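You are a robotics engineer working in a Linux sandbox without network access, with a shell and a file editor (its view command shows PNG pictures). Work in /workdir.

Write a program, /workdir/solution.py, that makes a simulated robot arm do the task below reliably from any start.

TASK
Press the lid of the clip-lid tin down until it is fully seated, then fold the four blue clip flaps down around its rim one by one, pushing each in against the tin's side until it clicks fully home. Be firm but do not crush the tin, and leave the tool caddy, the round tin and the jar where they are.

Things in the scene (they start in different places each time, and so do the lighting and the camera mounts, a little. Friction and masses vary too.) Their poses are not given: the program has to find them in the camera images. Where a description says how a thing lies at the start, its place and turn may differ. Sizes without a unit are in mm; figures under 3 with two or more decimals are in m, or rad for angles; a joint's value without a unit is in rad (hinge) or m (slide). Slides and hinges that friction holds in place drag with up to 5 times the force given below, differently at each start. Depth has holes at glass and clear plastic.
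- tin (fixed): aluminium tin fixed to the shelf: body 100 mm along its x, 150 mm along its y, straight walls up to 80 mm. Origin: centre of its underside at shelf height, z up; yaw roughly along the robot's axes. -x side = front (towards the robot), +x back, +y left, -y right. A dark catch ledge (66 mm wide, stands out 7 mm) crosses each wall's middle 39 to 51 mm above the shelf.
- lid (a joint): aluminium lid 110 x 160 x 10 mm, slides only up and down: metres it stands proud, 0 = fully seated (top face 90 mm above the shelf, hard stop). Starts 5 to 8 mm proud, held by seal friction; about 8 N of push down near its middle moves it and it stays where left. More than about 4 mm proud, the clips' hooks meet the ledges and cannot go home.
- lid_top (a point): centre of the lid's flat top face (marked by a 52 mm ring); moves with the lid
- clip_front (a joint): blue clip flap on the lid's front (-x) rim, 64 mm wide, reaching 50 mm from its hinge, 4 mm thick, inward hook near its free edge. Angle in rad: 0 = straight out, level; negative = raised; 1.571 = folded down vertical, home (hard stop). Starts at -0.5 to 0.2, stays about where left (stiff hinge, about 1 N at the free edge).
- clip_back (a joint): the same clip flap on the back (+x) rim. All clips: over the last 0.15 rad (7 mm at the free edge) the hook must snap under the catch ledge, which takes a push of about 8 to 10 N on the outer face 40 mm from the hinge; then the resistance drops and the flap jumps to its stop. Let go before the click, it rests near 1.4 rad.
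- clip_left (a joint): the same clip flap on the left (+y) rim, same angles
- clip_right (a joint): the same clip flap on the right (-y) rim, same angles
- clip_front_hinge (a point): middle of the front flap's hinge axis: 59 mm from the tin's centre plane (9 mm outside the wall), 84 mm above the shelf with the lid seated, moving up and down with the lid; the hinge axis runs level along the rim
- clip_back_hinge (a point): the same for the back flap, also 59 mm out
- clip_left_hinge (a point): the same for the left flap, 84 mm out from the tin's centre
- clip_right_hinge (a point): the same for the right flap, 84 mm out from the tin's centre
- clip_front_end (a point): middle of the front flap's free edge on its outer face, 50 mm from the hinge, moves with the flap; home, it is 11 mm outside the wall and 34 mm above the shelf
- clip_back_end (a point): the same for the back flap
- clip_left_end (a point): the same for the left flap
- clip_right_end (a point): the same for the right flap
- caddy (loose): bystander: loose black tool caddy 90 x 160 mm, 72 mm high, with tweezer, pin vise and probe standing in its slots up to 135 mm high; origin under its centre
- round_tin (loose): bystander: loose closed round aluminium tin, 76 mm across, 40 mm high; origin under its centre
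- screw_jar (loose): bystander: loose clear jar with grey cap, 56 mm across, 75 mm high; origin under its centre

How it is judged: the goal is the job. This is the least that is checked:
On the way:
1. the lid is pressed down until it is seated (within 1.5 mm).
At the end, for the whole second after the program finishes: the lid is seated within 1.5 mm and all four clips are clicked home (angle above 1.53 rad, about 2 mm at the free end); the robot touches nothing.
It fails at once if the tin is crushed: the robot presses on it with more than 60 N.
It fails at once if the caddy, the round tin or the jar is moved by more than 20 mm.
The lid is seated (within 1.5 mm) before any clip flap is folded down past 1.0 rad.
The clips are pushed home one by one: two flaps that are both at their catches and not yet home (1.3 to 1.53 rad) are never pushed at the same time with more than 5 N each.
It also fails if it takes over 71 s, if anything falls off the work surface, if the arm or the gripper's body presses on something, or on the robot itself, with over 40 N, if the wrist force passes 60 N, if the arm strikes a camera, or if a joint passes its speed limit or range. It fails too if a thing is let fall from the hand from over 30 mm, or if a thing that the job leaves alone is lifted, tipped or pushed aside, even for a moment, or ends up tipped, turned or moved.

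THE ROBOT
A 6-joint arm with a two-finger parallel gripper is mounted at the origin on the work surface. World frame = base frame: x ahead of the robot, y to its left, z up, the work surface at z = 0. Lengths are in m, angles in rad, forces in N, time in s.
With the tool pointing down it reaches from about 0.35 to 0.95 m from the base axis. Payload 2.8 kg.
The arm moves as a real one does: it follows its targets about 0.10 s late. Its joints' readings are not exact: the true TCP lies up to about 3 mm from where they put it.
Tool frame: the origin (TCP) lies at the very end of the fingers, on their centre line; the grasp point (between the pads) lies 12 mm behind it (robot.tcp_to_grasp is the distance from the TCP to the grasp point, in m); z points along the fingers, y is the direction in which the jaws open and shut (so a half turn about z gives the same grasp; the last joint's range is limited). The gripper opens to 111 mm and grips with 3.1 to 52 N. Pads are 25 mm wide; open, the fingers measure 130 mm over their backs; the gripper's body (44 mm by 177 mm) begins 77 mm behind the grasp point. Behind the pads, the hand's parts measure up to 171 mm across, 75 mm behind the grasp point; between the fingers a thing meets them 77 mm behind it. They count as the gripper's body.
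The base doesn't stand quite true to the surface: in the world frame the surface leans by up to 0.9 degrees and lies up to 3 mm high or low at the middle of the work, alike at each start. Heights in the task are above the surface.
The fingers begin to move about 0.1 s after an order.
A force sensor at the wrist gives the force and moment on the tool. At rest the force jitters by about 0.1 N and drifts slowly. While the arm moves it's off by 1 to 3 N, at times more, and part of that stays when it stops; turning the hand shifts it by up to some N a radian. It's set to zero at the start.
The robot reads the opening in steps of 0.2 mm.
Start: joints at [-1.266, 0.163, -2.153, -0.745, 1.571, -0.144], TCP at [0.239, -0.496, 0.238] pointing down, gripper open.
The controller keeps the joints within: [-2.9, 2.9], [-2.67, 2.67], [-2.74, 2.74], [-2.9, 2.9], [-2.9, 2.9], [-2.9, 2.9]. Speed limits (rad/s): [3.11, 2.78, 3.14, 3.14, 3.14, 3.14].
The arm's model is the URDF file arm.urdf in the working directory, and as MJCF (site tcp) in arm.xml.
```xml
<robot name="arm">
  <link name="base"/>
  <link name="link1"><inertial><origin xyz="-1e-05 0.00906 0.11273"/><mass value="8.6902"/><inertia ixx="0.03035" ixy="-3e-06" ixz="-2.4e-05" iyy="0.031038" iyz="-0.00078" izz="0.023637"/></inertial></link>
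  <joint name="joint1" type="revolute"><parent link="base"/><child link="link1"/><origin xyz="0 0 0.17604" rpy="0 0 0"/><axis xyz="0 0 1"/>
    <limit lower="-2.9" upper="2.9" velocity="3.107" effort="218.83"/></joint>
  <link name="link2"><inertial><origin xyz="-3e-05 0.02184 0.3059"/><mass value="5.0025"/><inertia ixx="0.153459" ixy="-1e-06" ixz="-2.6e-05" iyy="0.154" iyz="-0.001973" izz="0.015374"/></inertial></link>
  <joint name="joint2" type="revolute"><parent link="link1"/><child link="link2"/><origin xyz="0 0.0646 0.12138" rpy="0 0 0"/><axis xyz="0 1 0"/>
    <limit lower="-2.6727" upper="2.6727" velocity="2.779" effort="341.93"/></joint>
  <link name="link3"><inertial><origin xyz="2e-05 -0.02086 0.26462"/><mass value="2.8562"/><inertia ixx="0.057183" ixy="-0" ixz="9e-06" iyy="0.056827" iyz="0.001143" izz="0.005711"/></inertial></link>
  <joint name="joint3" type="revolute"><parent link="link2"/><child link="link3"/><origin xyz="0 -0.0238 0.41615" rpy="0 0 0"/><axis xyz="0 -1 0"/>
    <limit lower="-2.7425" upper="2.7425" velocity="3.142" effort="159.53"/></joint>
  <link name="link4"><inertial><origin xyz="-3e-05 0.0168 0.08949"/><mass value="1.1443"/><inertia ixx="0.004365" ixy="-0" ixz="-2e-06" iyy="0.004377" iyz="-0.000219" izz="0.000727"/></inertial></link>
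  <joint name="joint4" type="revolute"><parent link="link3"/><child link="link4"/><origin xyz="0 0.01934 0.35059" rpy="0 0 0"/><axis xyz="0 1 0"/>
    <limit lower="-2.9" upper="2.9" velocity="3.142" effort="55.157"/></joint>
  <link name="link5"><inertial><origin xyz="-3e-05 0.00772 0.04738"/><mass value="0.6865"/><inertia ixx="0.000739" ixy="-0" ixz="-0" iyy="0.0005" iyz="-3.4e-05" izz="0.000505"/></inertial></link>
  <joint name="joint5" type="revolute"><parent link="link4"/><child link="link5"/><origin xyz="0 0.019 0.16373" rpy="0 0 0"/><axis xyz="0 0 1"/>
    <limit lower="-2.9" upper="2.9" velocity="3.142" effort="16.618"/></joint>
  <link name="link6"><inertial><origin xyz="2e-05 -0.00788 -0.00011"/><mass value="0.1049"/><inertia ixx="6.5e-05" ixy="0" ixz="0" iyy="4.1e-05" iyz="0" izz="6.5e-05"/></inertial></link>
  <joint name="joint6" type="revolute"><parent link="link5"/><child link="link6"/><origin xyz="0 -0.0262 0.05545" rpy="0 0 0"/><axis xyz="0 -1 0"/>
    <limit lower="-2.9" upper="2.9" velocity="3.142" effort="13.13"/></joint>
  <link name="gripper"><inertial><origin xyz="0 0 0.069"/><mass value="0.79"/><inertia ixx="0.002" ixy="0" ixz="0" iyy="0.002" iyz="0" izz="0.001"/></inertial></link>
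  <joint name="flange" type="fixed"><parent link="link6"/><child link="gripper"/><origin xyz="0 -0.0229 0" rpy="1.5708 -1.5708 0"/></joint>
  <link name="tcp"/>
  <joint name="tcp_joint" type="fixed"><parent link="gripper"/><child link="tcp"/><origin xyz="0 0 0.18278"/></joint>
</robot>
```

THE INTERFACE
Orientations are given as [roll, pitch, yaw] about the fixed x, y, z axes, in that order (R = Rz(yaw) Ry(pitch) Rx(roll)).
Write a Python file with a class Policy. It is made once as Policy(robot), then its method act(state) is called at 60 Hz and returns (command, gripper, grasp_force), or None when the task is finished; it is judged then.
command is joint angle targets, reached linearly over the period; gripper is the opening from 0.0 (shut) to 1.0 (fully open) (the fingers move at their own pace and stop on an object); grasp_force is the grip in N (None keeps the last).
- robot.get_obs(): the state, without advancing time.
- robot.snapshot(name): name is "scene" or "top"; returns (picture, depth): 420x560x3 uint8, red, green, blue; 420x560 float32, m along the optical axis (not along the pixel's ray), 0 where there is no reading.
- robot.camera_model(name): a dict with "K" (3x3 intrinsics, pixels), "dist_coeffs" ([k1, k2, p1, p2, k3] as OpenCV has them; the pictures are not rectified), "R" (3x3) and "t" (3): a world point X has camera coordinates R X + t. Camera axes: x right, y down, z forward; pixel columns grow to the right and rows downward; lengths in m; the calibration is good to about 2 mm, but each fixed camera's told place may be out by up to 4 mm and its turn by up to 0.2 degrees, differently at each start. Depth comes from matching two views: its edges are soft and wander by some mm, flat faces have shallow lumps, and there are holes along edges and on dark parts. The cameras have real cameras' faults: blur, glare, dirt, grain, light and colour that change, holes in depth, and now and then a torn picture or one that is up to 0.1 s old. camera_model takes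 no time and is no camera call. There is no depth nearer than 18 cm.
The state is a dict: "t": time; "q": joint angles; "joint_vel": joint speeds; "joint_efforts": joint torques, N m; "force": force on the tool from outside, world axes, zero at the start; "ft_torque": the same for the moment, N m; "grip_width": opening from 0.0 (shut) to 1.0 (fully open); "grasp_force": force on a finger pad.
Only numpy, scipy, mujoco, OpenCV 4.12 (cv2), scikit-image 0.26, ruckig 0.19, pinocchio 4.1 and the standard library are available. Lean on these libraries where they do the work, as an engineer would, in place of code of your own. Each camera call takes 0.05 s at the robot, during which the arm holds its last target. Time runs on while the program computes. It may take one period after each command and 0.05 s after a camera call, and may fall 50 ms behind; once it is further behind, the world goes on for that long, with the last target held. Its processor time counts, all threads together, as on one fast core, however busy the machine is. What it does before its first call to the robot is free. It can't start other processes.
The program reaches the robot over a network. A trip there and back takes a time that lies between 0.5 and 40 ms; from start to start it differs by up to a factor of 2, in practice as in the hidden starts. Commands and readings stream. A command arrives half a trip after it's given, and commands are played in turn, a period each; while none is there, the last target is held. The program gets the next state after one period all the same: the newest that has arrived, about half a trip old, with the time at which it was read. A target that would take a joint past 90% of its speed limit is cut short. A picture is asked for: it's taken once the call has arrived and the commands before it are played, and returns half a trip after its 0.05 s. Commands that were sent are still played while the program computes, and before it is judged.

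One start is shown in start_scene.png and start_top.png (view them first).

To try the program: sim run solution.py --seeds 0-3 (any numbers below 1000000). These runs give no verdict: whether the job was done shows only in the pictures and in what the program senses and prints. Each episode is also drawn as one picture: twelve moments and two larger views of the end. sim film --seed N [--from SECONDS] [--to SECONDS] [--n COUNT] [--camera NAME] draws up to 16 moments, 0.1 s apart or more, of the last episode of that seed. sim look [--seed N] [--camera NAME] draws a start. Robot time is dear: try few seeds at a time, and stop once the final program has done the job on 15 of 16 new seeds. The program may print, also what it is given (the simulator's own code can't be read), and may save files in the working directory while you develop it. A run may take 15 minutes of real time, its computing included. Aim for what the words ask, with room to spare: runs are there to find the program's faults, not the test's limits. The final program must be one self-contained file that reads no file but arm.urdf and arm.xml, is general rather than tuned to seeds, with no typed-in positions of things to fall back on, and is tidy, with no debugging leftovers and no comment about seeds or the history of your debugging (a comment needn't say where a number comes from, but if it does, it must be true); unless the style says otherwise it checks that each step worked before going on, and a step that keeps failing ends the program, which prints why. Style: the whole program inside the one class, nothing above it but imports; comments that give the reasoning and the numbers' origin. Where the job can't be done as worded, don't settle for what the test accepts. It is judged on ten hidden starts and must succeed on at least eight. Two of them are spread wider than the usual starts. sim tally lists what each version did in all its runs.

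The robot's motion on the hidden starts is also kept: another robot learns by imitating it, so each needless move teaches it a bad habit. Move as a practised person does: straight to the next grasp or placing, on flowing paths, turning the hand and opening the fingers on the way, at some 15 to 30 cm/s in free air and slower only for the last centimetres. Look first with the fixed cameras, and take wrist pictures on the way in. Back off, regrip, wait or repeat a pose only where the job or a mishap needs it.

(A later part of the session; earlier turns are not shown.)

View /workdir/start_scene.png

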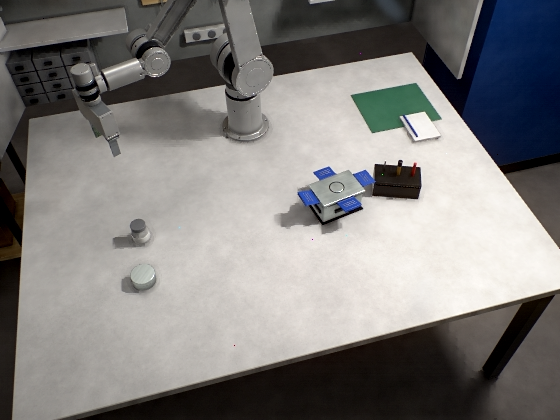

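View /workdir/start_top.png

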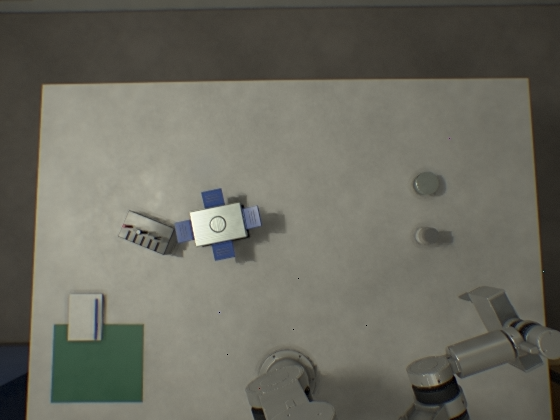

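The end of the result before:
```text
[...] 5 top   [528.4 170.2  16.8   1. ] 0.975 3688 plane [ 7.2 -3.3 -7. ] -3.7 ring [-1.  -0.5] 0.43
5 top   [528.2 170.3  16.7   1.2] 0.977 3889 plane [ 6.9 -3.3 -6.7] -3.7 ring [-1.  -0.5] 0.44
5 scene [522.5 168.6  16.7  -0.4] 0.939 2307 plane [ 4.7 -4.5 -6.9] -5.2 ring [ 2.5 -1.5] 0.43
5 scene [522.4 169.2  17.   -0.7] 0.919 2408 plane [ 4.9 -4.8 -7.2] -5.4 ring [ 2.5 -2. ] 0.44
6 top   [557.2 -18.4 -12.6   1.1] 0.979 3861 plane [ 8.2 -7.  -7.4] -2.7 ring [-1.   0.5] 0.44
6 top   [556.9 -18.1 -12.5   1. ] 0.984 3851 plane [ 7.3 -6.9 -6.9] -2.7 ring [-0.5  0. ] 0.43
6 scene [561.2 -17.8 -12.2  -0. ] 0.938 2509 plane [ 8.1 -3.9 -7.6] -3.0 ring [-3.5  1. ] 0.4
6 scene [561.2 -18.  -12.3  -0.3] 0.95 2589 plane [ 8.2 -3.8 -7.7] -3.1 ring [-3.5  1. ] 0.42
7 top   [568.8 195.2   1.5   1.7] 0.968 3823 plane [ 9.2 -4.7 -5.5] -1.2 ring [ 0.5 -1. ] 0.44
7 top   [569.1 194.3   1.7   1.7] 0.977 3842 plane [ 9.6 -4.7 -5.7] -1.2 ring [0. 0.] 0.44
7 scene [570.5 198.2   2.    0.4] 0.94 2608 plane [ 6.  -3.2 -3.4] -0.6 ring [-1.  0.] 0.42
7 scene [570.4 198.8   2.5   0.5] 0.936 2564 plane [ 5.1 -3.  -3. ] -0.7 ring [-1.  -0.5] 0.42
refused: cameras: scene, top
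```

```bash
cd /workdir; cat > hand.py <<'E'
import numpy as np, cv2, mujoco,pickle
class Policy:
    def __init__(s, robot):
        s.r=robot; s.g=s.run()
    def run(s):
        q=s.r.get_obs()['q'];out=[]
        for k,t in enumerate(([-0.15,-0.6,-1.2,0.97,1.571,0],[-0.15,-0.6,-1.2,0.97,1.571,1.571])):
            t=np.array(t);t[1:4]=[-0.75,-2.3,-1.55+0.0]
            n=200 if k==0 else 80
            for i in range(n+20):
                u=min(1,i/n);yield q+(t-q)*(3*u*u-2*u**3),0.,40
            q=t;out.append(s.r.snapshot('top'))
        pickle.dump(out,open('/workdir/data/hand.pkl','wb'))
    def act(s,st): return next(s.g,None)
E
python3 - <<'E'
import mujoco,numpy as np
m=mujoco.MjModel.from_xml_path('arm.xml');d=mujoco.MjData(m)
for q in([-1.266, 0.163, -2.153, -0.745, 1.571, -0.144],[-0.15,-0.75,-2.3,-1.55,1.571,0]):
    d.qpos[:]=q;mujoco.mj_kinematics(m,d);print(d.site_xpos,d.site_xmat.reshape(3,3).round(2),d.xpos.round(2))
E
```

```text
[[ 0.23889116 -0.49547774  0.23838663]] [[ 0.43 -0.9   0.  ]
 [-0.9  -0.43  0.  ]
 [-0.   -0.   -1.  ]] [[ 0.    0.    0.  ]
 [ 0.    0.    0.18]
 [ 0.06  0.02  0.3 ]
 [ 0.06 -0.05  0.71]
 [ 0.15 -0.29  0.47]
 [ 0.22 -0.44  0.47]
 [ 0.24 -0.5   0.44]
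 [ 0.24 -0.5   0.42]]
[[0.30720949 0.03365702 0.82838278]] [[-0.   -0.15  0.99]
 [-0.   -0.99 -0.15]
 [ 1.   -0.    0.  ]] [[ 0.    0.    0.  ]
 [ 0.    0.    0.18]
 [ 0.01  0.06  0.3 ]
 [-0.27  0.08  0.6 ]
 [ 0.08  0.05  0.61]
 [ 0.08  0.07  0.77]
 [ 0.1   0.06  0.83]
 [ 0.13  0.06  0.83]]
```

```bash
cd /workdir; sim run hand.py --seeds 1; python3 - <<'E'
import pickle,cv2,numpy as np
o=pickle.load(open('data/hand.pkl','rb'))
cv2.imwrite('a.png',np.hstack([cv2.resize(x[0][250:,100:420,::-1],None,fx=3,fy=3) for x in o]))
E
```

View /workdir/a.png

```text
seed 1: ran (6.77 s)
  peaks (forces smoothed over 0.04 s; joint_speed as a share of its limit): {'wrist_N': 0.8, 'joint_speed': 0.56}
seed 1 drawn, picture: /workdir/pics/film_9_1.png
1 run
```

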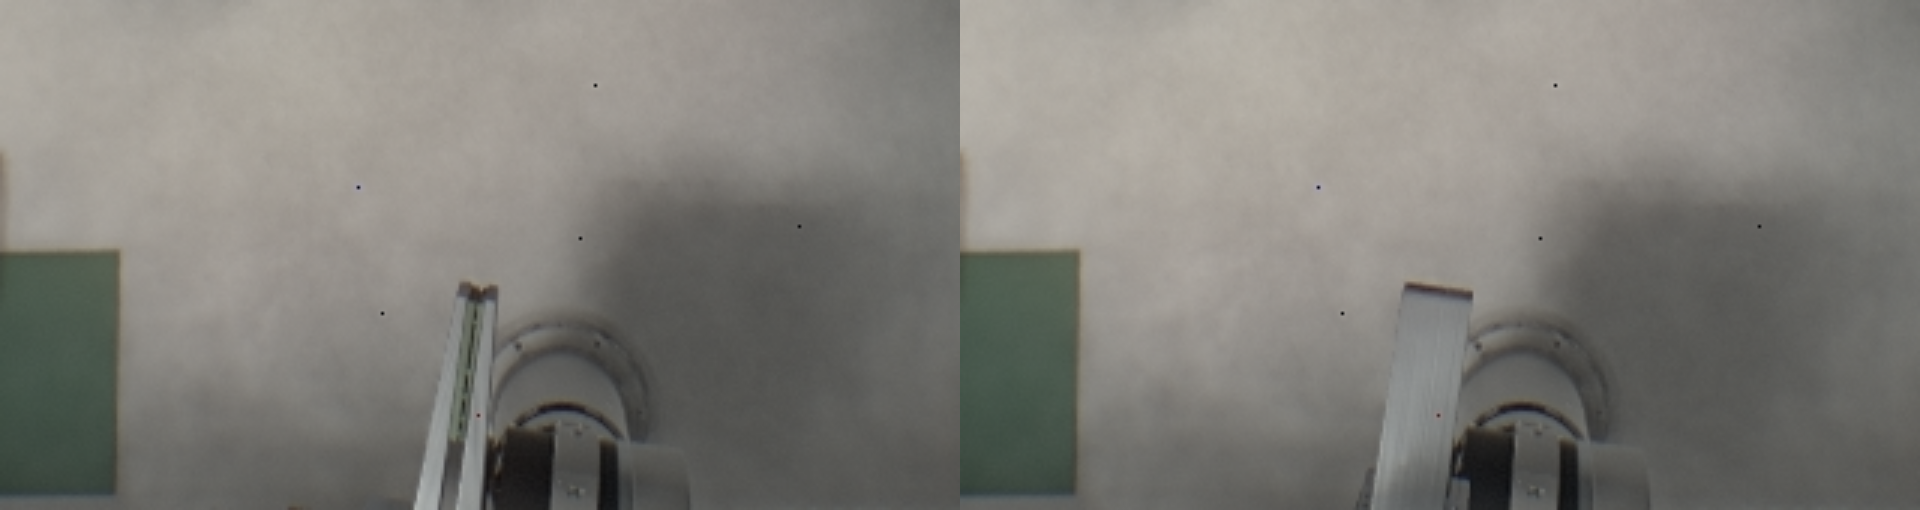

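```bash
cd /workdir; cp percep.py exp.py; cat >> exp.py <<'E'

    DT = 1/60
    def __init__(self, robot):
        self.robot = robot
        self.model = mujoco.MjModel.from_xml_path("arm.xml")
        self.data = mujoco.MjData(self.model)
        self.log=[]; self.tag=''
        self.job = self.run()

    def act(self, state):
        self.state = state
        pose = next(self.job, None)
        if pose is None:
            import pickle
            pickle.dump(self.log,open('/workdir/data/log%d.pkl'%(self.c[0]*1000),'wb'))
            return None
        self.pose = pose
        self.q = self.ik(pose, self.q)
        self.log.append((self.tag,state['t'],pose.copy(),self.fk(state['q'])[0],state['force'],state['ft_torque']))
        return self.q, 0.0, 40.0

    def fk(self, q):
        self.data.qpos[:] = q
        mujoco.mj_kinematics(self.model, self.data)
        return self.data.site_xpos[0].copy(), self.data.site_xmat[0].reshape(3, 3).copy()

    def ik(self, pose, q):
        goal = (Rotation.from_rotvec([pose[3], pose[4], 0]) * Rotation.from_euler("xyz", [np.pi, 0, pose[5]])).as_matrix()
        J = np.zeros((6, 6))
        for _ in range(3):
            p, R = self.fk(q)
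            mujoco.mj_comPos(self.model, self.data)
            mujoco.mj_jacSite(self.model, self.data, J[:3], J[3:], 0)
            q = q + np.linalg.solve(J, np.r_[pose[:3] - p, Rotation.from_matrix(goal @ R.T).as_rotvec()])
        return q

    def move(self, pose, T):
        a=self.pose.copy();n=int(T*60)
        for i in range(1,n+1):
            u=i/n; yield a+(pose-a)*(3*u*u-2*u**3)

    def push(self,d,v,lim,far):
        for i in range(15): yield self.pose
        f0=self.state['force'].copy();s=0
        while s<far and -(self.state['force']-f0)@d<lim:
            s+=v/60; yield self.pose+np.r_[d*v/60,0,0,0]
        for i in range(20): yield self.pose

    def run(self):
        a=self.look('top');b=self.look('scene');x=(2*a[0]+b[0])/3;pl=(2*a[3]+b[3])/3
        self.c=c=np.r_[x[:2],pl@[x[0],x[1],1]];yaw=x[2];print(c,yaw)
        self.q=self.state['q'];p,R=self.fk(self.q);self.pose=np.r_[p,0,0,np.arctan2(R[1,0],R[0,0])]
        Z=np.array([0,0,1.])
        yield from self.move(np.r_[c+Z*.16,0,0,yaw],3)
        yield from self.move(np.r_[c+Z*.108,0,0,yaw],.6)
        self.tag=('lid',c+Z*.09,Z)
        yield from self.push(-Z,.005,38,.03)
        self.tag=''
        c=c.copy();c[2]=self.fk(self.state['q'])[0][2]-.09
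        yield from self.move(np.r_[c+Z*.125,0,0,yaw],.5)
        for k in (2,0,3,1):
            n=np.array([np.cos(yaw+k*np.pi/2),np.sin(yaw+k*np.pi/2),0]);h=c+Z*.084+n*self.HINGE_OUT[k%2]
            P=lambda o,z:np.r_[h+n*(o+.0125)+Z*(z-.0013),(np.cross(Z,n)*.1)[:2],yaw+(k%2)*np.pi/2*(1 if yaw<0 else -1)]
            yield from self.move(P(.022,.04),1.6)
            self.tag=('fold%d'%k,h,Z)
            yield from self.move(P(.022,-.037),1.)
            self.tag=('clip%d'%k,h+n*.0125,n)
            yield from self.push(-n,.008,28,.035)
            self.tag=''
            yield from self.move(P(.016,-.037),.3)
            yield from self.move(P(.016,.04),.6)
E
cat > pl.py <<'E'
import pickle,sys,numpy as np,cv2
rows=[]
for f in sys.argv[1:]:
    L=pickle.load(open(f,'rb'));names=[];row=[]
    for l in L:
        if l[0] and l[0][0] not in names and l[0][0][:4]!='fold':names.append(l[0][0])
    for nm in names[:5]:
        S=[l for l in L if l[0] and l[0][0]==nm];_,o,n=S[0][0]
        im=np.full((400,390,3),255,'u1');X=lambda x:int(10+(22-x)*11);Y=lambda y:int(350-y*6)
        for x in range(-10,25,5):cv2.line(im,(X(x),0),(X(x),400),(220,)*3);cv2.putText(im,str(x),(X(x),395),0,.4,(0,0,0))
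        for y in range(0,60,10):cv2.line(im,(0,Y(y)),(400,Y(y)),(220,)*3);cv2.putText(im,str(y),(0,Y(y)),0,.4,(0,0,0))
        for l in S:
            cv2.circle(im,(X((l[2][:3]-o)@n*1e3),Y(l[4]@n)),1,(255,150,0));cv2.circle(im,(X((l[3]-o)@n*1e3),Y(l[4][2])),1,(0,180,0));cv2.circle(im,(X((l[3]-o)@n*1e3),Y(l[4]@n)),1,(0,0,255))
        cv2.putText(im,f[5:]+nm+' %.1fs'%(S[-1][1]-S[0][1]),(40,20),0,.5,(0,0,0));row.append(im)
    while len(row)<5:row.append(row[0]*0)
    rows.append(np.hstack(row))
cv2.imwrite('a.png',np.vstack(rows))
E
sim run exp.py --seeds 0-2; python3 pl.py data/log*
```

View /workdir/a.png

```text
seed 0: ran (40.29 s, 0.27 s of it while the program computed)
  peaks (forces smoothed over 0.04 s; joint_speed as a share of its limit): {'wrist_N': 58.6, 'joint_speed': 0.52}
  printed:
    [ 6.18112052e-01 -9.29252026e-03  4.43232691e-04] -0.44918852399250625
seed 1: ran (38.38 s, 0.3 s of it while the program computed)
  peaks (forces smoothed over 0.04 s; joint_speed as a share of its limit): {'wrist_N': 59.25, 'joint_speed': 0.39}
  printed:
    [ 0.57867693  0.060126   -0.00163844] 0.03699760579758235
seed 2: ran (40.69 s, 0.31 s of it while the program computed)
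  peaks (forces smoothed over 0.04 s; joint_speed as a share of its limit): {'wrist_N': 58.88, 'joint_speed': 0.52}
  printed:
    [5.47205984e-01 1.38348390e-04 2.07162362e-03] -0.6000991891113733
seed 0 drawn, picture: /workdir/pics/film_12_0.png
seed 1 drawn, picture: /workdir/pics/film_12_1.png
seed 2 drawn, picture: /workdir/pics/film_12_2.png
3 run
```

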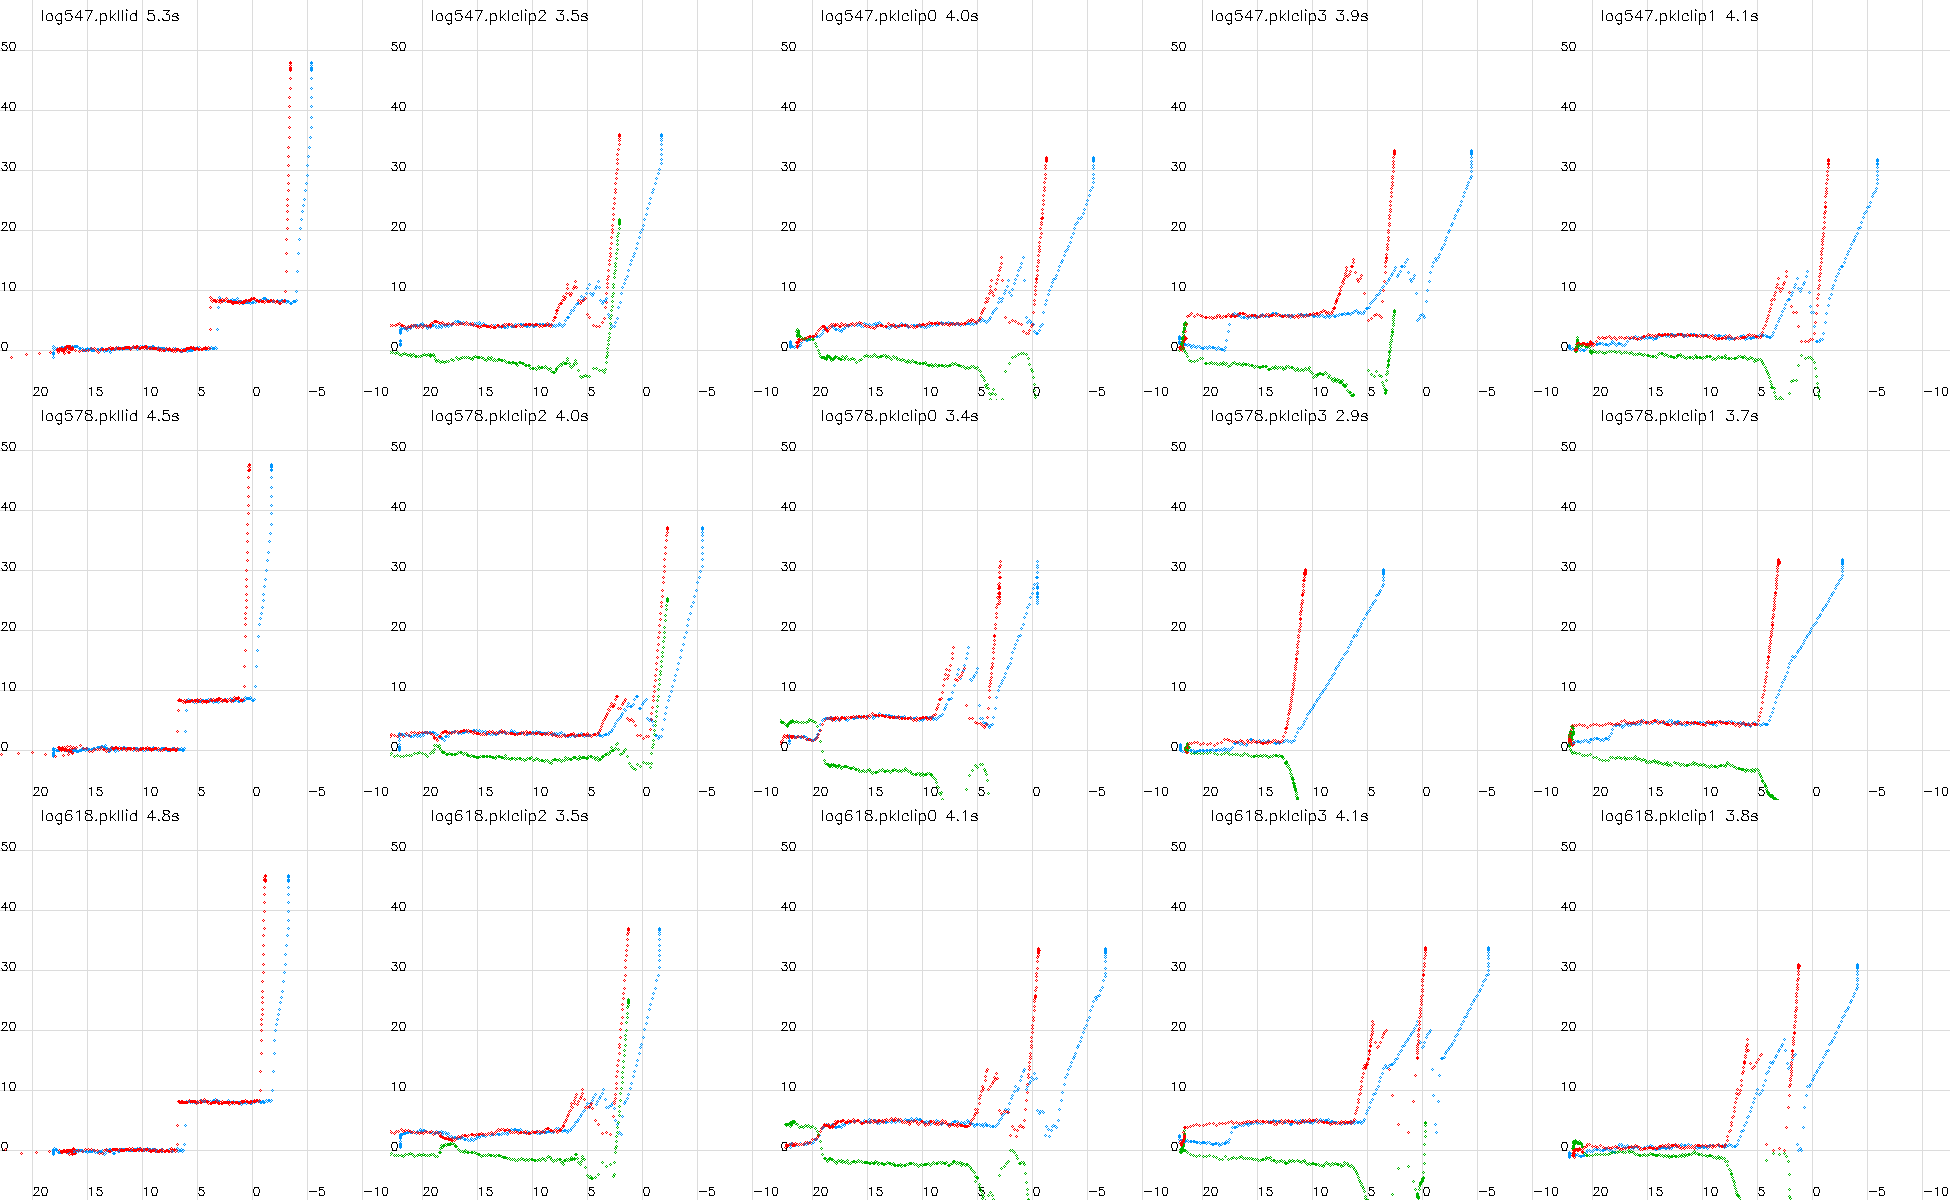

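```bash
cd /workdir; python3 - <<'E'
import pickle,numpy as np,glob
np.set_printoptions(precision=1,suppress=True,linewidth=170)
for f in sorted(glob.glob('data/log*')):
    L=pickle.load(open(f,'rb'));F=np.array([l[4] for l in L]);N=np.linalg.norm(F,axis=1)
    from scipy.signal import find_peaks
    print(f)
    for i in find_peaks(N,height=15,distance=25)[0]:print('  ',round(L[i][1],2),L[i][0][:1],F[i],L[i][3]*1e3,(L[i][3]-L[i][2][:3])*1e3)
L=pickle.load(open('data/log578.pkl','rb'))
for l in L[::5]:
    if 13.5<l[1]<16.8 or 20.5<l[1]<24 or 27.5<l[1]<30.5:print(round(l[1],2),l[0][:1],l[2][:3]*1e3,l[3]*1e3,l[4],l[5])
E
```

View /workdir/pics/film_12_1.png

```text
data/log547.pkl
   9.11 ('lid',) [-35.8   3.5  47.8] [547.5   0.2  88.5] [0.3 0.1 1.9]
   15.76 ('clip2',) [-32.1  16.7  21.7] [486.5  41.7  43.5] [-3.1  2.1 -0.8]
   22.34 ('clip0',) [ 13.4  -7.7 -12.3] [608.4 -42.   44.5] [ 1.5 -1.3  0.3]
   23.27 ('clip0',) [ 27.2 -17.  -19.4] [605.  -39.7  46.3] [ 3.4 -2.6  2.1]
   29.81 ('clip3',) [ -9.1 -12.   -7.4] [490.6 -85.5  45.8] [-1.4 -4.9  1.5]
   31.02  [-25.8 -22.7   6.5] [493.  -82.7  45.9] [3.5 1.5 1.7]
   37.33 ('clip1',) [  9.7   9.2 -10.4] [602.7  81.8  44.2] [ 0.8  1.7 -0.1]
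   38.33 ('clip1',) [ 24.7  21.5 -20.2] [600.4  78.8  45.3] [2.1 4.  1. ]
data/log578.pkl
   8.34 ('lid',) [-36.9  -0.1  47.5] [579.   60.3  88.6] [0.3 0.1 2. ]
   15.47 ('clip2',) [-36.9  -5.5  25.2] [509.5  57.8  43.5] [-3.2  0.1 -0.8]
   21.44 ('clip0',) [ 17.1  -0.4 -15.1] [657.2  63.9  44.2] [ 1.4  0.9 -0.1]
   22.26 ('clip0',) [ 31.5  -0.4 -20.9] [653.   63.8  45.8] [3.4 1.1 1.5]
   22.69  [24.  -1.  -8.3] [653.1  63.8  47. ] [-3.4  0.8  2.7]
   28.77 ('clip3',) [  6.7 -29.9 -13.8] [582.3 -46.9  44.5] [-0.1 -7.1  0.2]
   35.24 ('clip1',) [ 1.8 15.7 -7.4] [574.8 160.5  44.2] [-0.3  2.2 -0.1]
   35.98 ('clip1',) [ 4.  31.9 -8.9] [574.7 159.6  44.1] [-0.5  5.8 -0.2]
data/log618.pkl
   8.62 ('lid',) [-38.4   3.5  45.7] [618.4  -9.2  89.2] [0.3 0.1 2.1]
   15.59  [-36.6   8.9  25. ] [552.8  22.7  45. ] [ 4.2 -1.6  0. ]
   21.88 ('clip0',) [ 15.    0.1 -10.6] [684.2 -46.1  44.9] [ 1.1 -5.5 -0.1]
   22.94 ('clip0',) [ 33.3  -8.2 -19. ] [679.6 -45.   47. ] [ 3.1 -7.5  2.1]
   29.57 ('clip3',) [ -8.  -19.9  -9. ] [ 574.9 -100.6   46.2] [-1.1 -4.   1.3]
   30.04 ('clip3',) [ -8.3 -18.2  -7.8] [576.7 -96.8  46.1] [-1.  -3.5  1.2]
   30.56 ('clip3',) [-20.4 -27.5   4.5] [577.2 -96.3  45.8] [-1.6 -5.5  0.9]
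   36.89 ('clip1',) [ 14.4  13.4 -14. ] [662.1  83.2  45. ] [1.  3.2 0. ]
   38.06 ('clip1',) [ 23.4  23.  -19.8] [659.7  79.1  45.5] [1.5 5.2 0.6]
13.51 ('clip2',) [498.2  57.1  44.3] [497.3  56.1  44.3] [-2.9  1.4 -1.2] [0.1 0.7 0. ]
13.59 ('clip2',) [498.8  57.2  44.3] [498.   56.   44.3] [-2.8  1.  -1.7] [0.1 0.7 0. ]
13.68 ('clip2',) [499.5  57.2  44.3] [498.7  56.   44.3] [-2.8  1.2 -1.8] [0.1 0.7 0. ]
13.76 ('clip2',) [500.2  57.2  44.3] [499.3  56.2  44.3] [-2.6 -0.6 -1.5] [-0.3  0.7 -0. ]
13.84 ('clip2',) [500.8  57.2  44.3] [500.1  56.6  44.4] [-2.4 -1.2 -1.8] [-0.4  0.7 -0. ]
13.93 ('clip2',) [501.5  57.3  44.3] [500.7  56.9  44.4] [-2.6 -1.2 -1.5] [-0.4  0.6 -0.1]
14.01 ('clip2',) [502.2  57.3  44.3] [501.3  57.1  44.4] [-2.3 -1.6 -1.4] [-0.4  0.6 -0.1]
14.09 ('clip2',) [502.8  57.3  44.3] [501.9  57.2  44.3] [-2.5 -1.5 -1.2] [-0.5  0.6 -0. ]
14.18 ('clip2',) [503.5  57.3  44.3] [502.5  57.2  44.3] [-2.3 -1.4 -1.1] [-0.4  0.6 -0.1]
14.26 ('clip2',) [504.2  57.4  44.3] [503.2  57.3  44.3] [-2.5 -1.6 -1.3] [-0.4  0.7 -0. ]
14.34 ('clip2',) [504.8  57.4  44.3] [503.7  57.4  44.2] [-4.3 -1.7 -1.1] [-0.5  1.  -0.1]
14.43 ('clip2',) [505.5  57.4  44.3] [504.1  57.4  44. ] [-5.9 -2.2 -0.6] [-0.6  1.3 -0.1]
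14.51 ('clip2',) [506.2  57.4  44.3] [504.5  57.4  43.9] [-7.3 -2.1 -0. ] [-0.6  1.5 -0.1]
14.59 ('clip2',) [506.8  57.5  44.3] [505.   57.4  43.8] [-8.9 -2.6  1. ] [-0.7  1.8 -0.1]
14.68 ('clip2',) [507.5  57.5  44.3] [505.6  57.5  43.8] [-8.  -2.5 -0.1] [-0.7  1.7 -0.1]
14.76 ('clip2',) [508.2  57.5  44.3] [506.4  57.5  43.8] [-4.7 -1.9 -3.1] [-0.6  1.2 -0.1]
14.84 ('clip2',) [508.8  57.5  44.3] [507.6  57.5  44.1] [-2.2  0.2 -2.2] [-0.1  0.6 -0. ]
14.93 ('clip2',) [509.5  57.6  44.3] [508.2  57.6  44.1] [-7.  -1.1  0.5] [-0.4  1.5 -0. ]
15.01 ('clip2',) [510.2  57.6  44.3] [508.4  57.7  44. ] [-11.5  -2.    4.1] [-0.5  2.3 -0.1]
15.09 ('clip2',) [510.8  57.6  44.3] [508.6  57.7  43.9] [-16.5  -2.6   8.3] [-0.6  3.1 -0.1]
15.18 ('clip2',) [511.5  57.6  44.3] [508.9  57.7  43.8] [-21.6  -3.3  12.5] [-0.7  4.  -0.1]
15.26 ('clip2',) [512.2  57.7  44.3] [509.1  57.7  43.7] [-26.4  -3.8  16.2] [-0.9  4.9 -0.1]
15.34 ('clip2',) [512.7  57.7  44.3] [509.3  57.8  43.6] [-31.5  -4.6  20.4] [-1.   5.8 -0.1]
15.43 ('clip2',) [512.7  57.7  44.3] [509.5  57.8  43.5] [-36.1  -5.4  24.8] [-1.1  6.6 -0.1]
15.51 ('clip2',) [512.7  57.7  44.3] [509.5  57.8  43.5] [-36.7  -5.2  25. ] [-1.2  6.7 -0.1]
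15.59 ('clip2',) [512.7  57.7  44.3] [509.5  57.8  43.5] [-36.6  -5.4  24.9] [-1.2  6.7 -0.1]
15.68  [512.5  57.7  44.3] [509.5  57.8  43.5] [-36.7  -5.5  25.1] [-1.2  6.7 -0.1]
15.76  [507.1  57.5  44.3] [509.5  57.8  43.5] [-36.7  -5.4  24.9] [-1.2  6.7 -0.1]
15.84  [498.4  57.2  44.3] [509.3  57.8  43.6] [-28.1  -5.6  21.1] [-1.1  5.2 -0.1]
15.93  [492.   56.9  44.3] [506.5  58.1  45.6] [1.  0.5 0.1] [-0.  0.  0.]
16.01  [491.2  56.9  45.8] [500.1  58.4  47.3] [ 0.2 -0.1  0.4] [0.  0.1 0. ]
16.09  [491.2  56.9  54. ] [494.7  58.6  47. ] [-0.5 -0.  -0.2] [0.  0.1 0. ]
16.18  [491.2  56.9  67.2] [492.4  58.7  48.3] [-0.4  1.2 -0.4] [0.  0.1 0. ]
16.26  [491.2  56.9  82.8] [490.6  58.8  55.3] [ 0.3  1.2 -1.2] [-0.   0.1  0. ]
16.34  [491.2  56.9  98.4] [491.3  58.8  70.6] [-0.3  0.6 -0.1] [0.  0.1 0. ]
16.43  [491.2  56.9 111.6] [492.9  58.7  89.2] [0.9 0.3 0.3] [0. 0. 0.]
16.51  [491.2  56.9 119.8] [493.4  58.7 106.3] [-0.7 -0.1 -0.3] [-0.   0.1  0. ]
16.59  [491.5  56.9 121.3] [493.   58.7 119. ] [-0.2  1.1  0.7] [0.  0.1 0. ]
16.68  [494.   57.  121.3] [492.8  58.7 125.2] [0.  0.5 1.5] [-0.   0.1  0. ]
16.76  [499.   57.2 121.3] [491.7  58.8 123.5] [-0.5  0.6 -0.1] [-0.   0.1  0. ]
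20.51 ('clip0',) [663.3  63.3  44.3] [663.9  63.7  43.8] [ 5.8  0.  -3.4] [-0.1 -1.2  0. ]
20.59 ('clip0',) [662.7  63.2  44.3] [663.3  63.7  43.8] [ 5.6 -0.6 -3.4] [-0.1 -1.2  0. ]
20.68 ('clip0',) [662.   63.2  44.3] [662.6  63.7  43.7] [ 5.5 -0.5 -3.2] [-0.1 -1.2  0. ]
20.76 ('clip0',) [661.3  63.2  44.3] [661.8  63.8  43.7] [ 5.2 -0.6 -3.4] [-0.2 -1.2  0. ]
20.84 ('clip0',) [660.7  63.2  44.3] [661.2  63.8  43.7] [ 5.4 -0.6 -3.6] [-0.2 -1.2  0. ]
20.93 ('clip0',) [660.   63.1  44.3] [660.5  63.8  43.7] [ 5.3 -0.7 -3.9] [-0.2 -1.2  0. ]
21.01 ('clip0',) [659.3  63.1  44.3] [659.8  63.8  43.6] [ 5.4 -0.2 -4. ] [-0.2 -1.2  0.1]
21.09 ('clip0',) [658.7  63.1  44.3] [659.2  63.8  43.8] [ 5.4 -0.5 -4.1] [-0.1 -1.2  0. ]
21.18 ('clip0',) [658.   63.1  44.3] [658.7  63.8  44. ] [ 7.1 -0.1 -6. ] [-0.1 -1.6  0. ]
21.26 ('clip0',) [657.3  63.   44.3] [658.2  63.8  44.1] [ 9.5  0.  -8.2] [-0.1 -2.2  0.1]
21.34 ('clip0',) [656.7  63.   44.3] [657.8  63.8  44.2] [ 12.    0.  -10.7] [-0.1 -2.8  0.1]
21.43 ('clip0',) [656.   63.   44.3] [657.3  63.9  44.2] [ 16.2  -0.3 -13.9] [-0.1 -3.7  0.1]
21.51 ('clip0',) [655.3  63.   44.3] [656.5  63.9  44.1] [ 12.4  -0.6 -10.5] [-0.2 -2.9  0.1]
21.59 ('clip0',) [654.7  62.9  44.3] [655.5  63.9  43.9] [ 5.2 -1.2 -3.5] [-0.3 -1.1  0.1]
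21.68 ('clip0',) [654.   62.9  44.3] [654.4  63.8  43.8] [ 3.9 -1.1 -3.2] [-0.3 -0.9  0.1]
21.76 ('clip0',) [653.3  62.9  44.3] [654.   63.8  44.1] [ 8.7 -0.6 -8.5] [-0.2 -2.1  0.1]
21.84 ('clip0',) [652.7  62.9  44.3] [653.8  63.8  44.3] [12.1 -0.6 -9.7] [-0.2 -2.8  0.1]
21.93 ('clip0',) [652.   62.8  44.3] [653.6  63.8  44.5] [ 15.3  -0.9 -11.7] [-0.2 -3.5  0.1]
22.01 ('clip0',) [651.3  62.8  44.3] [653.5  63.8  44.9] [ 18.9  -0.7 -13.2] [-0.2 -4.2  0.1]
22.09 ('clip0',) [650.7  62.8  44.3] [653.3  63.8  45.2] [ 22.7  -0.6 -15.4] [-0.2 -5.   0.1]
22.18 ('clip0',) [650.   62.8  44.3] [653.1  63.8  45.5] [ 26.9  -0.5 -18.5] [-0.2 -6.   0.1]
22.26 ('clip0',) [649.6  62.8  44.3] [653.   63.8  45.8] [ 31.5  -0.4 -20.9] [-0.2 -6.9  0.1]
22.34 ('clip0',) [649.6  62.8  44.3] [653.   63.8  46.4] [ 27.1  -0.9 -12.3] [-0.3 -5.8  0.1]
22.43 ('clip0',) [649.6  62.8  44.3] [653.   63.8  46.8] [ 26.1  -0.9 -11.8] [-0.3 -5.6  0.1]
22.51 ('clip0',) [649.6  62.8  44.3] [653.   63.8  46.9] [24.8 -1.  -9.8] [-0.3 -5.3  0.1]
22.59  [650.2  62.8  44.3] [653.   63.8  46.9] [24.2 -0.9 -8.6] [-0.3 -5.2  0.1]
22.68  [655.1  63.   44.3] [653.   63.8  47. ] [24.  -0.9 -8.3] [-0.3 -5.1  0.1]
22.76  [661.8  63.2  44.3] [653.4  63.8  47.2] [ 7.1 -0.8 -7.8] [-0.2 -1.7  0.1]
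22.84  [666.   63.4  44.3] [657.3  63.8  48.5] [-0.2  1.3  0.3] [ 0. -0.  0.]
22.93  [666.1  63.4  46.9] [664.2  63.6  49.3] [1.2 1.  0.9] [ 0.  -0.1  0. ]
23.01  [666.1  63.4  56.3] [665.7  63.6  47.1] [0.9 0.8 0.1] [ 0.  -0.1  0. ]
23.09  [666.1  63.4  70.2] [662.9  63.7  46.2] [ 0.1  1.5 -1.9] [ 0.  -0.1  0. ]
23.18  [666.1  63.4  86. ] [661.3  63.7  53.8] [ 1.2  0.5 -1.5] [ 0.  -0.1  0. ]
23.26  [666.1  63.4 101.3] [662.5  63.7  70.4] [ 0.   1.2 -0.4] [ 0.  -0.1  0. ]
23.34  [666.1  63.4 113.7] [664.1  63.6  89.1] [-1.   0.4  0.3] [ 0.  -0.1  0. ]
23.43  [666.1  63.4 120.6] [665.1  63.6 105.4] [0.4 1.2 0.3] [ 0.  -0.1  0. ]
23.51  [665.9  63.  121.3] [665.8  63.6 116.9] [0.9 0.2 0.2] [ 0.  -0.1  0. ]
23.59  [664.5  61.  121.3] [666.3  63.6 121.8] [0.3 0.7 1.1] [ 0.  -0.1  0. ]
23.68  [662.   57.3 121.3] [666.2  63.6 122. ] [0.3 0.4 0.2] [ 0.  -0.1  0. ]
23.76  [658.5  52.1 121.3] [664.2  62.4 120.4] [0.8 0.8 0.1] [ 0.  -0.1  0. ]
23.84  [654.1  45.8 121.3] [660.4  58.6 118.8] [ 0.3  0.4 -0.1] [ 0.  -0.1  0. ]
23.93  [649.   38.4 121.3] [656.5  52.9 118.7] [ 0.8  0.3 -0. ] [ 0.  -0.1  0. ]
27.51 ('clip3',) [582.7 -48.7  44.3] [582.7 -49.8  44.3] [-0.  -1.5 -0.9] [-0.4  0.   0. ]
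27.59 ('clip3',) [582.7 -48.   44.3] [582.7 -49.1  44.3] [-0.  -1.4 -1.1] [-0.3 -0.  -0. ]
27.68 ('clip3',) [582.7 -47.4  44.3] [582.7 -48.6  44.3] [ 0.6 -3.6 -1.9] [-0.8 -0.1 -0. ]
27.76 ('clip3',) [582.6 -46.7  44.3] [582.6 -48.4  44.3] [ 0.7 -5.9 -2.9] [-1.3 -0.2 -0. ]
27.84 ('clip3',) [582.6 -46.   44.3] [582.6 -48.2  44.3] [ 1.3 -7.6 -3.8] [-1.8 -0.3 -0. ]
27.93 ('clip3',) [582.6 -45.4  44.3] [582.5 -48.1  44.3] [ 1.8 -9.6 -4.6] [-2.2 -0.4 -0. ]
28.01 ('clip3',) [582.6 -44.7  44.3] [582.5 -47.9  44.3] [  2.5 -11.6  -5.6] [-2.6 -0.5 -0. ]
28.09 ('clip3',) [582.5 -44.   44.3] [582.5 -47.8  44.4] [  3.  -13.6  -6.5] [-3.  -0.6 -0.1]
28.18 ('clip3',) [582.5 -43.4  44.3] [582.4 -47.7  44.4] [  3.6 -15.8  -7.7] [-3.5 -0.7 -0.1]
28.26 ('clip3',) [582.5 -42.7  44.3] [582.4 -47.6  44.4] [  4.  -17.9  -8.6] [-3.9 -0.8 -0.1]
28.34 ('clip3',) [582.5 -42.   44.3] [582.4 -47.4  44.4] [  5.  -20.   -9.7] [-4.4 -0.9 -0.1]
28.43 ('clip3',) [582.4 -41.4  44.3] [582.4 -47.3  44.4] [  5.1 -22.4 -10.6] [-4.8 -1.1 -0.1]
28.51 ('clip3',) [582.4 -40.7  44.3] [582.3 -47.2  44.4] [  5.9 -24.4 -11.2] [-5.3 -1.2 -0.1]
28.59 ('clip3',) [582.4 -40.   44.3] [582.3 -47.1  44.5] [  6.2 -26.4 -12.1] [-5.7 -1.3 -0.1]
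28.68 ('clip3',) [582.4 -39.8  44.3] [582.3 -47.   44.5] [  6.6 -28.5 -13.2] [-6.2 -1.4 -0.1]
28.76 ('clip3',) [582.4 -39.8  44.3] [582.3 -46.9  44.5] [  6.8 -29.7 -13.8] [-6.4 -1.4 -0.1]
28.84 ('clip3',) [582.4 -39.8  44.3] [582.3 -46.9  44.5] [  6.7 -29.4 -13.5] [-6.4 -1.4 -0.1]
28.93 ('clip3',) [582.4 -39.8  44.3] [582.3 -46.9  44.5] [  6.7 -29.2 -13.4] [-6.3 -1.4 -0.1]
29.01  [582.4 -40.7  44.3] [582.3 -46.9  44.5] [  6.7 -29.  -13.4] [-6.3 -1.4 -0.1]
29.09  [582.6 -45.   44.3] [582.3 -46.9  44.5] [  6.8 -29.1 -13.4] [-6.3 -1.4 -0.1]
29.18  [582.8 -49.9  44.3] [582.3 -46.9  44.5] [  6.9 -29.  -13.6] [-6.3 -1.5 -0.1]
29.26  [582.8 -52.3  44.3] [582.3 -47.4  44.5] [  5.  -12.1  -9.1] [-2.8 -1.1 -0.1]
29.34  [582.8 -52.3  48.4] [582.5 -48.   44.7] [ 0.5 -4.1 -3.1] [-0.9 -0.2 -0. ]
29.43  [582.8 -52.3  58.8] [582.3 -48.3  45.4] [ 2.  -3.5 -2.6] [-0.9 -0.4 -0.1]
29.51  [582.8 -52.3  73.3] [580.8 -47.9  49.8] [-0.3 -0.1 -2.4] [-0.2  0.  -0. ]
29.59  [582.8 -52.3  89.2] [580.9 -48.1  62.3] [ 1.3 -0.  -1. ] [-0.1 -0.  -0. ]
29.68  [582.8 -52.3 104.1] [581.  -48.2  78.8] [ 0.9  0.4 -0.7] [-0.1 -0.  -0. ]
29.76  [582.8 -52.3 115.6] [580.6 -48.1  95.6] [-0.7  0.3  0.1] [-0.1  0.   0. ]
29.84  [582.8 -52.3 121.1] [581.5 -48.3 110.9] [ 0.7 -0.2  0.8] [-0.1 -0.  -0. ]
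29.93  [582.8 -51.1 121.3] [582.3 -48.5 121.4] [ 0.2 -0.3  1.4] [-0.  0. -0.]
30.01  [582.6 -46.6 121.3] [582.9 -48.7 124.6] [0.4 0.2 0.8] [-0.1 -0.  -0. ]
30.09  [582.3 -39.  121.3] [582.8 -48.7 124.4] [-0.2 -0.1  0.1] [-0.1  0.  -0. ]
30.18  [582.  -28.7 121.3] [582.7 -46.1 123.7] [-0.6 -0.5 -0.1] [-0.1  0.   0. ]
30.26  [581.5 -16.2 121.3] [583.6 -37.9 123.4] [ 0.1 -0.7  0.3] [-0.1 -0.  -0. ]
30.34  [581.   -1.8 121.3] [583.8 -25.4 123.2] [ 1.2 -0.9 -0.2] [-0.1 -0.  -0. ]
30.43  [580.4  14.1 121.3] [582.6 -10.7 122.4] [ 1.4 -0.2 -0.6] [-0.  0.  0.]
```

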